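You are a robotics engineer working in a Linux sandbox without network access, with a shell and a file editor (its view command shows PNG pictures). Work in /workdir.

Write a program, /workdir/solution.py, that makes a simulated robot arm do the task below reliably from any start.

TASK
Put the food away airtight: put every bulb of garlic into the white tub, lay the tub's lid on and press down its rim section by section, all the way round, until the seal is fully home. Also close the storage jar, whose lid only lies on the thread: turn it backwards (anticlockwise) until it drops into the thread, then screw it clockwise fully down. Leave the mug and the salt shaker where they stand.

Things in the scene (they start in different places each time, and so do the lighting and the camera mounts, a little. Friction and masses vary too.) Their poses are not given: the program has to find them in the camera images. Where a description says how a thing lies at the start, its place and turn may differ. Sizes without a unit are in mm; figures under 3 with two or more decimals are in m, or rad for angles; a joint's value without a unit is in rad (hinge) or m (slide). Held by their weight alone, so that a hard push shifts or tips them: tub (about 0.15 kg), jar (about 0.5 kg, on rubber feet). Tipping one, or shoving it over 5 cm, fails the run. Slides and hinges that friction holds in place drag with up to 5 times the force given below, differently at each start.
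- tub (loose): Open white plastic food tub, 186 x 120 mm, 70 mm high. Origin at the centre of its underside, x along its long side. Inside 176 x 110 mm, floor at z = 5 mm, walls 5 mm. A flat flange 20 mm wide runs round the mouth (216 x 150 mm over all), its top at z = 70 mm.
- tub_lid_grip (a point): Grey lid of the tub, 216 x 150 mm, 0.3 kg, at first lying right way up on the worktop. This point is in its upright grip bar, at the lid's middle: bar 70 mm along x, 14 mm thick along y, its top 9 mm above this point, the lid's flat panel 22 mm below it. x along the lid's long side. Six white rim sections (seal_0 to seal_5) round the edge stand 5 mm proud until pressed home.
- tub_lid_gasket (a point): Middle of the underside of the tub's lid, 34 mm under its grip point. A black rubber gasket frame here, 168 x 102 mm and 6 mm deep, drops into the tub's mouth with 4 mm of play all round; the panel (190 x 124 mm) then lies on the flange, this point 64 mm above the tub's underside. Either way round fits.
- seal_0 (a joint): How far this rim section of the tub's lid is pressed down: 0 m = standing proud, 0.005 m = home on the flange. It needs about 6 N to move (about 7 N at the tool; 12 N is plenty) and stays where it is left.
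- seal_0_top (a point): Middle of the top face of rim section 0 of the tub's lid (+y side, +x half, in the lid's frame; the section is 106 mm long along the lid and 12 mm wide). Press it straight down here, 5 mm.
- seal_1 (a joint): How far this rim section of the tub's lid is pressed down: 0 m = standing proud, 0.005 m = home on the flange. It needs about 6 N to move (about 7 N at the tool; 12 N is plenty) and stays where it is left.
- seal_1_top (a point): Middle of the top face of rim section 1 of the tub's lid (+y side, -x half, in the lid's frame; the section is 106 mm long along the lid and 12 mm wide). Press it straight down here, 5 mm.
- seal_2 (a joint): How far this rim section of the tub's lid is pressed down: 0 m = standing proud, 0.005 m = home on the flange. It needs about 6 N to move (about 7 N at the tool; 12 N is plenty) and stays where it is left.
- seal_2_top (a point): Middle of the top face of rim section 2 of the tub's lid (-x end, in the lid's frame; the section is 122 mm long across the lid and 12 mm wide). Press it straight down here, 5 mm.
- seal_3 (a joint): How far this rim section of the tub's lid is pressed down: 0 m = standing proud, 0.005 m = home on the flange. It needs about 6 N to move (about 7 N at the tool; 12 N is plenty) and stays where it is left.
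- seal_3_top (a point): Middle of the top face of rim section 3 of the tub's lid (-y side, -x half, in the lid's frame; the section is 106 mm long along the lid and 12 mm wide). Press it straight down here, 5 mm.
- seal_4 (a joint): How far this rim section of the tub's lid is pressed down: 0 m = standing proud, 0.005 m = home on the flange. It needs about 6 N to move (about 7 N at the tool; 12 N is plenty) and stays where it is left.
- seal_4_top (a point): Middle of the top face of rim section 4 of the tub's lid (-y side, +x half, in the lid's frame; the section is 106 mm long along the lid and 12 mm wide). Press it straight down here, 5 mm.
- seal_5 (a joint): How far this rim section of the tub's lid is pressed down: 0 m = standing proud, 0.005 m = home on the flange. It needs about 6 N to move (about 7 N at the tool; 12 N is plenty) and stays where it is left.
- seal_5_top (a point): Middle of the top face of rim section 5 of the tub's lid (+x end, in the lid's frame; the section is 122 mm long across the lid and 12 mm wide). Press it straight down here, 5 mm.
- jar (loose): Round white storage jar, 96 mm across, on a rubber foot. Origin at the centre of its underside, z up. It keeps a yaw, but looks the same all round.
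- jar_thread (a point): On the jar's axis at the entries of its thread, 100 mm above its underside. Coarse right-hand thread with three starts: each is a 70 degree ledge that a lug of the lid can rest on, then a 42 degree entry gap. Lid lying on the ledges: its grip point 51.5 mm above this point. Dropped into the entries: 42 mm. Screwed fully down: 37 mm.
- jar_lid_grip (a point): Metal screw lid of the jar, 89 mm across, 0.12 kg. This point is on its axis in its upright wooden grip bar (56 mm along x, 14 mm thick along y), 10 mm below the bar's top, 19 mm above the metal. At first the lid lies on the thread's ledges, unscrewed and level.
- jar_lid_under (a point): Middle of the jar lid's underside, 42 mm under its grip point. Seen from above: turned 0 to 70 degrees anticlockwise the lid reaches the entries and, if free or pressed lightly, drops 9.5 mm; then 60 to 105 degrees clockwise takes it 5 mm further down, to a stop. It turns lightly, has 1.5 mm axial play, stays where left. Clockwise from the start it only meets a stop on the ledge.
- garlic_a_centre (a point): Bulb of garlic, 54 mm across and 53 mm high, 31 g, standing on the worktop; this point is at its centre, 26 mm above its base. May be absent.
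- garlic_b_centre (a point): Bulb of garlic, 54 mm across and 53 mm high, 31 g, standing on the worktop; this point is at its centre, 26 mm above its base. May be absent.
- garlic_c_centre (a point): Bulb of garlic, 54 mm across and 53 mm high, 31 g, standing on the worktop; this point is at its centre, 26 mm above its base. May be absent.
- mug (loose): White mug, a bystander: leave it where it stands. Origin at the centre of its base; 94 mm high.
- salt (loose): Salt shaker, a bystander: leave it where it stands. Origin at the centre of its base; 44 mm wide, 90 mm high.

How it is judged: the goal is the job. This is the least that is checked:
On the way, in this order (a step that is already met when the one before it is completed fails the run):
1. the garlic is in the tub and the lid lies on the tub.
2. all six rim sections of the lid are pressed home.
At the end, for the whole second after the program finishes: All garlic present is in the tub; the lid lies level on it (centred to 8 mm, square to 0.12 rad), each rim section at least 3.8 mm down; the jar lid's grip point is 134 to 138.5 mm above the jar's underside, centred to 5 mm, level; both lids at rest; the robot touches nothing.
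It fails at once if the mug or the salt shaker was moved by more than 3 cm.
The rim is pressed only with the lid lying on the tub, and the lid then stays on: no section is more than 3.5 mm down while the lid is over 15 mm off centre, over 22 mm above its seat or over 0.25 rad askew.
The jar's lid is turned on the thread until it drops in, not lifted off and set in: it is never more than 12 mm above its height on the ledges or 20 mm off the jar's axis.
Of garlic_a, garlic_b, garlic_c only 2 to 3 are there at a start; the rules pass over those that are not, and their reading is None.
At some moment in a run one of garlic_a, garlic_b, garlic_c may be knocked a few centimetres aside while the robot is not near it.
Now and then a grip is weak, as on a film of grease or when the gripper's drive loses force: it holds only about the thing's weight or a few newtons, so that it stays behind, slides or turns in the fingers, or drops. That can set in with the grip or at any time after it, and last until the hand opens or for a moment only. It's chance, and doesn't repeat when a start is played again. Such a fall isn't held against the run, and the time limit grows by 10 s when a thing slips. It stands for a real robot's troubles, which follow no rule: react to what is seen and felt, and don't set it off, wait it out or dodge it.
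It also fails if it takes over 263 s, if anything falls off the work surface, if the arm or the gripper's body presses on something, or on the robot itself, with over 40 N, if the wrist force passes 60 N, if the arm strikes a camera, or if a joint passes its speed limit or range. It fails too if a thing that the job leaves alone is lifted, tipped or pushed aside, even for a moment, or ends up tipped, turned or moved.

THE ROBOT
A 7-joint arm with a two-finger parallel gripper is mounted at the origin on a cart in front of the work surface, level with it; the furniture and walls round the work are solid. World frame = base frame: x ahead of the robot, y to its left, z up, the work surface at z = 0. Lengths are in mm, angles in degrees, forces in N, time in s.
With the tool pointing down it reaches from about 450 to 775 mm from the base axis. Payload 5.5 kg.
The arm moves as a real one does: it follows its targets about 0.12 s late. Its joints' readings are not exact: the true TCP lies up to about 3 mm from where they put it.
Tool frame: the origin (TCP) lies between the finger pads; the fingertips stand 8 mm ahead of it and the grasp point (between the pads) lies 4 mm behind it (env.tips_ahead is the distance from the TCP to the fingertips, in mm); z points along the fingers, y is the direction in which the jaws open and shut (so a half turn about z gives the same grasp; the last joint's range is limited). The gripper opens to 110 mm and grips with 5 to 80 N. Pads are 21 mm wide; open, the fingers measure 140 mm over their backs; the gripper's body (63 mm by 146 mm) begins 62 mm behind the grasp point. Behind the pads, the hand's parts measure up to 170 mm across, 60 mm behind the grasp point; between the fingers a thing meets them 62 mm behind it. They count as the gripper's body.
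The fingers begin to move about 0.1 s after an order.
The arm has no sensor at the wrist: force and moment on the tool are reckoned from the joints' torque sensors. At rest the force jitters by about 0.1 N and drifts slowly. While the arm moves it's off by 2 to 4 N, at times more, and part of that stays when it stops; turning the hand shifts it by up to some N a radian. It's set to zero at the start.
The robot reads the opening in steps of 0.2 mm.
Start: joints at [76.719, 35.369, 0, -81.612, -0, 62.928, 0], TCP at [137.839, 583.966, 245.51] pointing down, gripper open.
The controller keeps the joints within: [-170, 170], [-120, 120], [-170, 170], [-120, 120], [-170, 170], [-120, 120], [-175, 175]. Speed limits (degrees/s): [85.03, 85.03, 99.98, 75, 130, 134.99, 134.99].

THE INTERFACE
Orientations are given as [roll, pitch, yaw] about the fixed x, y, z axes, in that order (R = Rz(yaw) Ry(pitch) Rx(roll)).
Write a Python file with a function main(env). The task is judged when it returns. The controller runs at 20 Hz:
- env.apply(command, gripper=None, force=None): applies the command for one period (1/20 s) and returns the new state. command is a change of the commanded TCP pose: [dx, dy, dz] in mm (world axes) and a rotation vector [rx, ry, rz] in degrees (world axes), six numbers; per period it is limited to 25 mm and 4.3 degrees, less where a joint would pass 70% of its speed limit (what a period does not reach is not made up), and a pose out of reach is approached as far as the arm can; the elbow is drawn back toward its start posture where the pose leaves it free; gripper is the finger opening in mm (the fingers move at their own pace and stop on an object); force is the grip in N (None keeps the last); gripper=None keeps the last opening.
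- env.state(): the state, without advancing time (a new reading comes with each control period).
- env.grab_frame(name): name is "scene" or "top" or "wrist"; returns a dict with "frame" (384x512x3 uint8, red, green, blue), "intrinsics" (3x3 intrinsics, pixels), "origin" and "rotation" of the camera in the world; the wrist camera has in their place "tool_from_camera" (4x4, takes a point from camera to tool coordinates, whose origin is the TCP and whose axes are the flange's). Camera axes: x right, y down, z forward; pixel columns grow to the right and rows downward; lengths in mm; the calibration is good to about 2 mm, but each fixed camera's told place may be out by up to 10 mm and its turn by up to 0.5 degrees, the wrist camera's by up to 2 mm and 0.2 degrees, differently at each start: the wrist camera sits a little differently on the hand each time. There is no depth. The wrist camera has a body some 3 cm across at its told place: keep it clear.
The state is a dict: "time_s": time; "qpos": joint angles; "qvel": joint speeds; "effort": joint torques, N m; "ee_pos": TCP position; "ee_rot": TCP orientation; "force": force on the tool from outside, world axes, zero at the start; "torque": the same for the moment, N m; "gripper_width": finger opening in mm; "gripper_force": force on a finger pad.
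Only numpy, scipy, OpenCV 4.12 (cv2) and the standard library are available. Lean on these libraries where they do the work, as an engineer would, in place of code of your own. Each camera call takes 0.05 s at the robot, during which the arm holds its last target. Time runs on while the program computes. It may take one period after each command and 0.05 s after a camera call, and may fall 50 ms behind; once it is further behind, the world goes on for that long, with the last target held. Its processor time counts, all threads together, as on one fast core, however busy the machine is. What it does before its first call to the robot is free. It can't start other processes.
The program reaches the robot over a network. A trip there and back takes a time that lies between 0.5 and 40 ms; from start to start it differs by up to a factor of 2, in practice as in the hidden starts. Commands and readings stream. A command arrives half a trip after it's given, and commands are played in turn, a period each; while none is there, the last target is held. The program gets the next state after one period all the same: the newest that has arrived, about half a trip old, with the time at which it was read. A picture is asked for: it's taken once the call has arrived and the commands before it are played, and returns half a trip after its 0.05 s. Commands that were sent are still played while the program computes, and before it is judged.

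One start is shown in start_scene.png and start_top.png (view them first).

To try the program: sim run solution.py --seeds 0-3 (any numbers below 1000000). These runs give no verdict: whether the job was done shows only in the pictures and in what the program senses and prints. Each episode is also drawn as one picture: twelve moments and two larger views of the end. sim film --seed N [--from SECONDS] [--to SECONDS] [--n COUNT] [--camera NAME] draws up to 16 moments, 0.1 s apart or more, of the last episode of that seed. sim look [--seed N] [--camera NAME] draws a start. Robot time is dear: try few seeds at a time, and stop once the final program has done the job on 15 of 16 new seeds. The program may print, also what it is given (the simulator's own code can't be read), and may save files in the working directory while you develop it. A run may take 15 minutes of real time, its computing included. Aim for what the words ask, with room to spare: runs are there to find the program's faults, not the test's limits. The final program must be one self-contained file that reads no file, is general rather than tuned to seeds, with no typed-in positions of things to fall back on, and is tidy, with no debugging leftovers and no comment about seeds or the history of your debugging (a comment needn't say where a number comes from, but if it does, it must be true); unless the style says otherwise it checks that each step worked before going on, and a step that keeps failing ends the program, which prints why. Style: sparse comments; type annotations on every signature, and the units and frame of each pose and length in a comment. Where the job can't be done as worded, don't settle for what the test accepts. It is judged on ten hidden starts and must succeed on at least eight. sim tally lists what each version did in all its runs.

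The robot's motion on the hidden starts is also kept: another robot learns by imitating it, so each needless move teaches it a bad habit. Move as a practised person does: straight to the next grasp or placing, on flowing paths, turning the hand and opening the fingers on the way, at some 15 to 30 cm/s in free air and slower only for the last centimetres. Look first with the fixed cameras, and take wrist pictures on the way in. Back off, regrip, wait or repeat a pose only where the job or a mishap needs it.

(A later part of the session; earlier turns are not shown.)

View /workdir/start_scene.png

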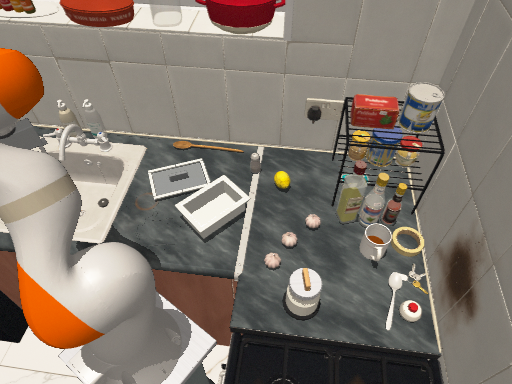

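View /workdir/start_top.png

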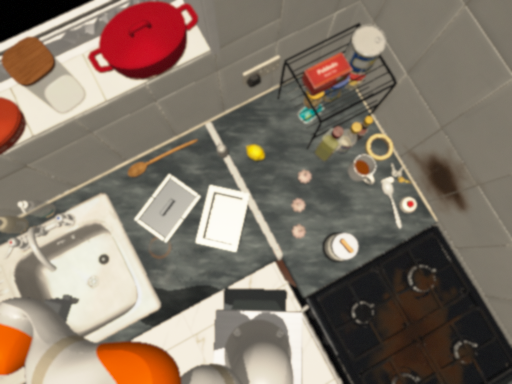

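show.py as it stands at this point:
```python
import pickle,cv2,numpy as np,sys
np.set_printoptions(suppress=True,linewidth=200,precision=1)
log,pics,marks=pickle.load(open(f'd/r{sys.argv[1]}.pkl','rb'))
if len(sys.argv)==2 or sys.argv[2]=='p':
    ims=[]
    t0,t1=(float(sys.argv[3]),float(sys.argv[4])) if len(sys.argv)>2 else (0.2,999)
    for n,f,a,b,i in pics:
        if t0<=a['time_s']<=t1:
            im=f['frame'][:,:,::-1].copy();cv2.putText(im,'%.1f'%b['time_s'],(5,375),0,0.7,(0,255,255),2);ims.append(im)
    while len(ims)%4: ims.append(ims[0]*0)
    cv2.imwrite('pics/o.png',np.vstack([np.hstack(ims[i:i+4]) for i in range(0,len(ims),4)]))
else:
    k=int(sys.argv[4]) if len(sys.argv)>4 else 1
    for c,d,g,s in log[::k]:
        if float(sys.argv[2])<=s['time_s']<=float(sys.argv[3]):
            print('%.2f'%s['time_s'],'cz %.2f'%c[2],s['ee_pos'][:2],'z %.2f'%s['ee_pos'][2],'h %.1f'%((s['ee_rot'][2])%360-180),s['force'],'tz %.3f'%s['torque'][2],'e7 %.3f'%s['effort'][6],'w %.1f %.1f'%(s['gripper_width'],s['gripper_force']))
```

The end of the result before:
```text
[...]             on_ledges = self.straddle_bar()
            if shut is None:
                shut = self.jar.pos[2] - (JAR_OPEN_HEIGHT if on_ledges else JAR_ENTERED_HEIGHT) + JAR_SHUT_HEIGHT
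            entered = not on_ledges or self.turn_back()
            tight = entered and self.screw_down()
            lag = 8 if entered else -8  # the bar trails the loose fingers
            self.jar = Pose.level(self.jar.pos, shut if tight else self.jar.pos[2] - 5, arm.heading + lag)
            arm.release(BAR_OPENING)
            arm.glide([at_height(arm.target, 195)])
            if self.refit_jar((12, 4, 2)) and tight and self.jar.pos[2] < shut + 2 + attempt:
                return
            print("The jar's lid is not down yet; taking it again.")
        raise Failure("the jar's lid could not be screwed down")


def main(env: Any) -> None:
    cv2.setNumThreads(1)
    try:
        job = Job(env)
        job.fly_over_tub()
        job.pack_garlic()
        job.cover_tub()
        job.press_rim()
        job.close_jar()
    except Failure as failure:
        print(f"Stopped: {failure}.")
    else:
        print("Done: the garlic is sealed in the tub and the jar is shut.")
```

```bash
cd /workdir; md5sum solution.py; sim run solution.py --seeds 19-22
```

```text
c020fbf551e921d2372c80cd40f87475  solution.py
seed 19: ran (43.87 s, 1.28 s of it while the program computed)
  peaks (forces smoothed over 0.04 s; joint_speed as a share of its limit): {'wrist_N': 18.12, 'joint_speed': 0.57}
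  printed:
    The tub's lid is not where it should be; looking for it.
    Done: the garlic is sealed in the tub and the jar is shut.
seed 20: ran (64.1 s, 2.66 s of it while the program computed)
  peaks (forces smoothed over 0.04 s; joint_speed as a share of its limit): {'wrist_N': 20.84, 'joint_speed': 0.61}
  printed:
    The tub's lid is not where it should be; looking for it.
    The tub's lid is not where it should be; looking for it.
    Done: the garlic is sealed in the tub and the jar is shut.
seed 21: ran (41.57 s, 0.19 s of it while the program computed)
  peaks (forces smoothed over 0.04 s; joint_speed as a share of its limit): {'wrist_N': 17.82, 'joint_speed': 0.5}
  printed:
    Done: the garlic is sealed in the tub and the jar is shut.
seed 22: ran (45.24 s, 0.17 s of it while the program computed)
  peaks (forces smoothed over 0.04 s; joint_speed as a share of its limit): {'wrist_N': 18.93, 'joint_speed': 0.5}
  printed:
    Done: the garlic is sealed in the tub and the jar is shut.
seed 19 drawn, picture: /workdir/pics/film_65_19.png
seed 20 drawn, picture: /workdir/pics/film_65_20.png
seed 21 drawn, picture: /workdir/pics/film_65_21.png
seed 22 drawn, picture: /workdir/pics/film_65_22.png
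4 run
```

```bash
cd /workdir; sim film --seed 20 --from 19 --to 44 --n 16 --camera wrist; sim film --seed 19 --from 13 --to 25 --n 16 --camera wrist
```

View /workdir/pics/film_65_20.png

```text
picture: /workdir/pics/part_3_20.png
picture: /workdir/pics/part_4_19.png
```

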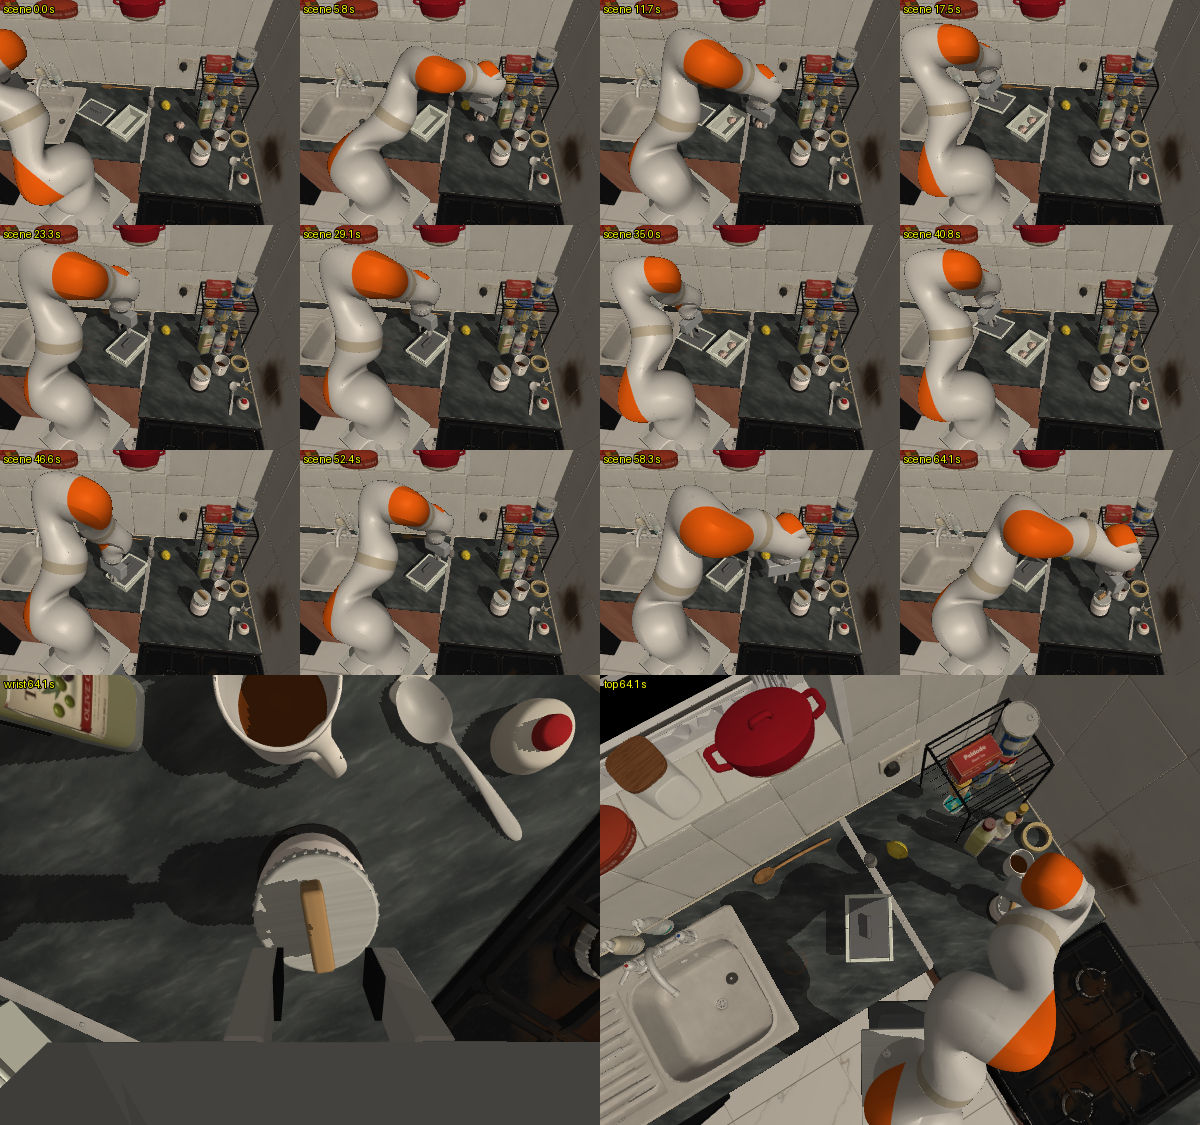

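```bash
cd /workdir; sim run dev.py --seeds 20 | grep -v "  bulb"
```

View /workdir/pics/part_3_20.png

View /workdir/pics/part_4_19.png

```text
seed 20: ran (72.08 s, 2.04 s of it while the program computed)
  peaks (forces smoothed over 0.04 s; joint_speed as a share of its limit): {'wrist_N': 39.66, 'joint_speed': 0.61}
  printed:
    2.68 tub [476.53 126.    70.5 ] 0.17 0.99
    4.00 off 4.26
    4.00 grasp [ 663.28 -127.38   24.  ] 0.17 1.0
    6.22 carried 50.09 40.17 1.81
    7.02 tub [476.53 126.    70.5 ] 0.17 0.0
    7.02 packed 0
    A bulb is not where it should be; looking for it.
    7.78 search 0 [] [array([ 548.82, -126.01,   26.  ]), array([ 655.74, -111.39,   26.  ])]
    8.39 off 0.84
    8.39 grasp [ 548.17 -126.54   24.  ] 0.17 1.0
    12.16 carried 51.06 51.06 15.0
    13.06 tub [477.2  126.6   70.89] -0.08 1.0
    13.06 packed 0 [40.96 -0.13]
    13.97 off 1.95
    13.97 grasp [ 654.98 -109.94   24.  ] -0.08 1.0
    18.03 carried 51.79 51.79 15.0
    18.93 tub [476.87 126.33  70.77] 0.16 0.98
    18.93 packed 0 [-40.04   1.44] [39.07  0.09]
    20.10 lid [445.66 372.29  34.36] -85.1 0.0 0.98
    The tub's lid is not where it should be; looking for it.
    23.26 fallen [445.79 373.8   33.91] -85.05 0.01 0.93
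    23.26 seated [-30.39 247.56 -64.86] 0.01 -85.2
    23.57 confirm [445.16 373.81  34.58] -85.04 1.31 0.99
    27.29 lid [476.54 131.09 137.24] -1.63 0.05 0.87
    27.29 in hand [-0.27 -0.22 -5.58]
    28.95 lid [476.61 125.81  98.09] 0.21 1.12 0.88
    28.95 seated [-0.27 -0.53 -0.68] 1.12 0.05
    The tub's lid is not where it should be; looking for it.
    29.77 fallen [476.54 124.9   98.73] 0.13 2.8 0.97
    29.77 seated [-0.34 -1.43 -0.04] 2.8 -0.02
    31.20 tub [476.87 126.33  70.77] 0.16 0.0
    31.32 confirm [476.52 124.76  98.93] 0.09 3.22 0.97
    33.58 lid [477.06 126.07 135.07] 0.27 0.08 0.92
    33.58 in hand [-0.26 -0.17 -4.71]
    35.24 lid [476.42 125.11  98.22] 0.22 1.7 0.94
    35.24 seated [-0.46 -1.22 -0.55] 1.7 0.06
    The tub's lid is not where it should be; looking for it.
    36.06 fallen [476.51 125.28  98.45] 0.13 1.88 0.97
    36.06 seated [-0.37 -1.05 -0.32] 1.88 -0.02
    37.46 tub [476.87 126.33  70.77] 0.16 0.0
    37.57 confirm [476.5  124.74  98.83] 0.13 2.85 0.97
    41.33 lid [445.34 371.45  72.11] -84.99 0.06 0.91
    41.33 in hand [-0.68 -0.22 -4.69]
    43.00 lid [445.64 372.26  33.84] -85.11 0.46 0.93
    43.00 seated [-30.55 246.01 -64.93] 0.46 -85.27
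    44.86 tub [477.01 126.3   70.98] 0.12 0.99
    46.38 confirm [444.61 371.47  36.04] -84.88 3.04 0.98
    50.03 lid [475.56 130.79 134.93] -1.58 0.17 0.87
    50.03 in hand [ 0.86 -0.2  -3.76]
    51.70 lid [476.76 125.66  98.03] 0.16 1.03 0.91
    51.70 seated [-0.25 -0.64 -0.94] 1.03 0.04
    51.70 seated [-0.25 -0.64 -0.94] 1.03 0.04
    54.07 press 83.2 78.21 4.99 6.12 8.96 8.01
    56.02 press 83.99 78.77 5.22 6.11 7.72 0.0
    58.27 press 84.22 79.03 5.19 6.11 7.71 0.01
    60.32 press 84.41 79.11 5.3 6.11 7.64 0.01
    62.32 press 84.06 78.94 5.12 6.11 8.28 0.0
    64.57 press 83.69 78.63 5.05 6.11 9.81 0.01
    66.42 jar [ 534.49 -322.78  142.44] 71.5 1.0
    66.88 jar [ 534.78 -324.01  141.67] 71.05 1.0
    67.59 straddle False 129.52
    69.69 screw 99.5 3 3.11 -13.22
    70.54 jar [ 534.19 -323.34  138.11] -18.22 1.0
    Done: the garlic is sealed in the tub and the jar is shut.
    log 3630_502
seed 20 drawn, picture: /workdir/pics/film_66_20.png
1 run
```

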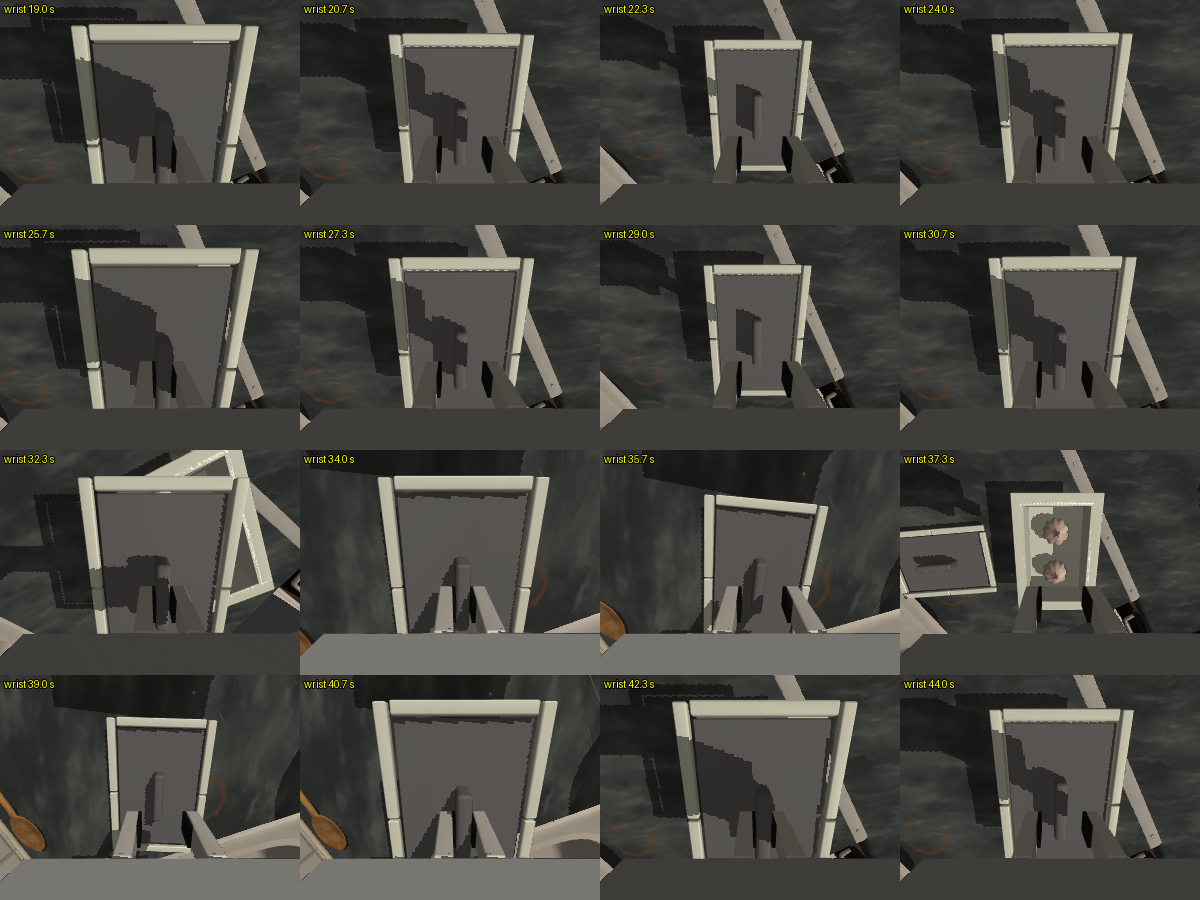

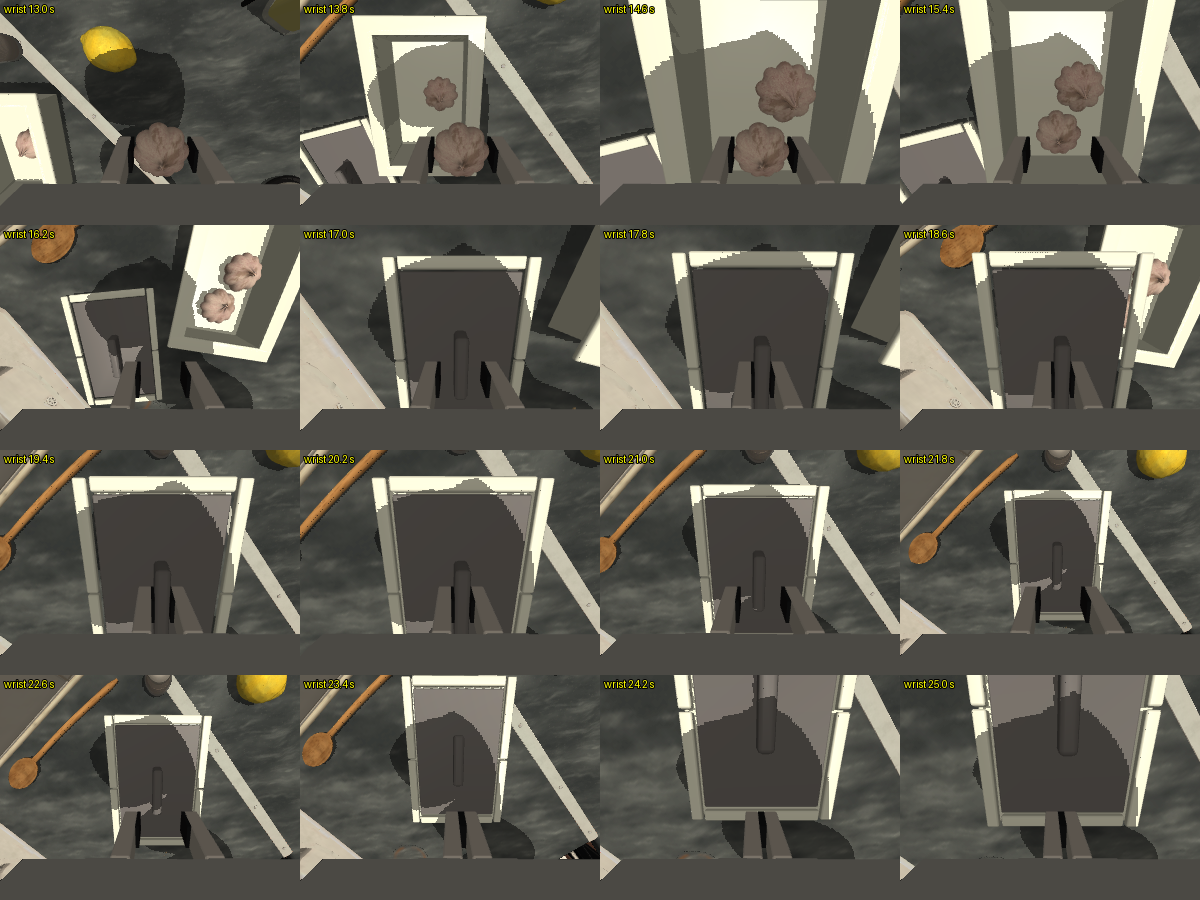

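```bash
cd /workdir; python3 show.py 3630_502 5.1 6.5 1; python3 - <<'E'
exec(open('t5.py').read())
l=load('3630_502')[0]
f=np.array([np.linalg.norm(x[3]['force']) for x in l]);t=np.array([x[3]['time_s'] for x in l])
print([(round(a,2),round(b)) for a,b in zip(t[f>17],f[f>17])])
E
```

```text
5.12 cz 24.00 [ 663.2 -127.4] z 24.48 h 0.2 [ 5.6 -2.4  1.2] tz -0.634 e7 -0.601 w 76.0 0.0
5.17 cz 24.00 [ 663.2 -127.4] z 24.17 h 0.2 [ 5.4 -2.5  1.6] tz -0.656 e7 -0.653 w 69.2 0.0
5.22 cz 24.00 [ 663.2 -127.4] z 24.06 h 0.2 [ 5.4 -3.   1.9] tz -0.656 e7 -0.649 w 53.0 0.0
5.27 cz 24.00 [ 663.3 -127.4] z 24.05 h 0.2 [ 5.1 -2.8  2.9] tz -0.667 e7 -0.659 w 50.1 15.0
5.32 cz 24.00 [ 663.3 -127.4] z 24.04 h 0.2 [ 5.  -2.9  3.1] tz -0.653 e7 -0.674 w 50.1 15.0
5.37 cz 24.90 [ 663.3 -127.4] z 24.06 h 0.2 [ 5.2 -2.8  2.6] tz -0.647 e7 -0.639 w 50.1 15.0
5.42 cz 27.51 [ 663.2 -127.4] z 24.28 h 0.2 [ 5.2 -2.8  0.6] tz -0.629 e7 -0.637 w 50.1 15.0
5.47 cz 31.88 [ 663.2 -127.4] z 25.29 h 0.2 [ 4.9 -2.3  0. ] tz -0.588 e7 -0.566 w 50.1 15.0
5.52 cz 38.01 [ 663.1 -127.3] z 27.63 h 0.2 [ 6.  -2.3 -1.2] tz -0.692 e7 -0.705 w 50.1 15.0
5.57 cz 45.88 [ 663.1 -127.3] z 31.57 h 0.2 [ 6.3 -1.8 -1.4] tz -0.716 e7 -0.683 w 50.1 15.0
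5.62 cz 55.50 [ 663.1 -127.3] z 37.21 h 0.2 [ 6.  -1.4 -1.8] tz -0.666 e7 -0.644 w 50.1 15.0
5.67 cz 66.88 [ 663.1 -127.3] z 44.58 h 0.2 [ 6.6 -1.5 -1.4] tz -0.730 e7 -0.726 w 49.6 12.4
5.72 cz 79.72 [ 663.2 -127.3] z 53.70 h 0.2 [ 5.5 -1.9 -2.8] tz -0.632 e7 -0.629 w 43.8 0.0
5.77 cz 53.70 [ 663.3 -127.3] z 64.02 h 0.2 [ 3.5 -1.2  6.9] tz -0.562 e7 -0.698 w 41.4 0.0
5.82 cz 53.70 [ 664.5 -127.7] z 66.64 h 0.2 [ 6.8 -2.7  9. ] tz -0.542 e7 -0.606 w 40.7 0.0
5.87 cz 53.70 [ 663.9 -127.5] z 61.12 h 0.2 [ 4.4 -4.  33.5] tz -0.741 e7 -0.701 w 40.2 21.6
5.92 cz 53.70 [ 664.3 -127.4] z 58.77 h 0.2 [ 7.8  2.5 12.5] tz -0.687 e7 -0.725 w 40.2 2.9
5.97 cz 53.70 [ 663.5 -127.3] z 56.26 h 0.2 [ 5.5 -1.7  0.7] tz -0.703 e7 -0.703 w 40.2 0.7
6.02 cz 53.70 [ 663.2 -127.3] z 55.22 h 0.2 [ 6.1 -2.1  2. ] tz -0.738 e7 -0.762 w 40.2 0.9
6.07 cz 53.70 [ 663.2 -127.3] z 54.95 h 0.2 [ 6.3 -1.3  3.7] tz -0.725 e7 -0.733 w 40.2 1.6
6.12 cz 53.70 [ 663.2 -127.3] z 54.90 h 0.2 [ 5.8 -1.2  4.2] tz -0.731 e7 -0.746 w 40.2 1.7
6.17 cz 53.70 [ 663.2 -127.3] z 54.88 h 0.2 [ 6.  -1.5  4.2] tz -0.743 e7 -0.691 w 40.2 1.8
6.22 cz 53.70 [ 663.2 -127.3] z 54.88 h 0.2 [ 6.  -1.6  4.5] tz -0.735 e7 -0.747 w 40.2 1.8
6.27 cz 53.70 [ 663.2 -127.3] z 54.87 h 0.2 [ 5.9 -1.5  4.7] tz -0.733 e7 -0.718 w 40.2 1.8
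6.32 cz 53.70 [ 663.2 -127.3] z 54.88 h 0.2 [ 6.  -1.6  4.9] tz -0.743 e7 -0.703 w 40.2 1.8
6.37 cz 53.70 [ 663.2 -127.3] z 54.80 h 0.2 [ 6.3 -2.2  0.7] tz -0.728 e7 -0.715 w 46.9 0.0
6.42 cz 53.70 [ 663.2 -127.3] z 54.74 h 0.2 [ 6.4 -2.   0.6] tz -0.745 e7 -0.752 w 54.9 0.0
6.47 cz 53.70 [ 663.2 -127.3] z 54.73 h 0.2 [ 6.6 -2.2  0.8] tz -0.750 e7 -0.768 w 57.6 0.0
[(np.float64(5.87), 34), (np.float64(54.07), 18), (np.float64(54.12), 20), (np.float64(56.02), 18), (np.float64(56.07), 19), (np.float64(58.27), 17), (np.float64(58.32), 18), (np.float64(60.32), 17), (np.float64(60.37), 18), (np.float64(62.32), 17), (np.float64(62.37), 18), (np.float64(64.57), 21), (np.float64(64.62), 22)]
```

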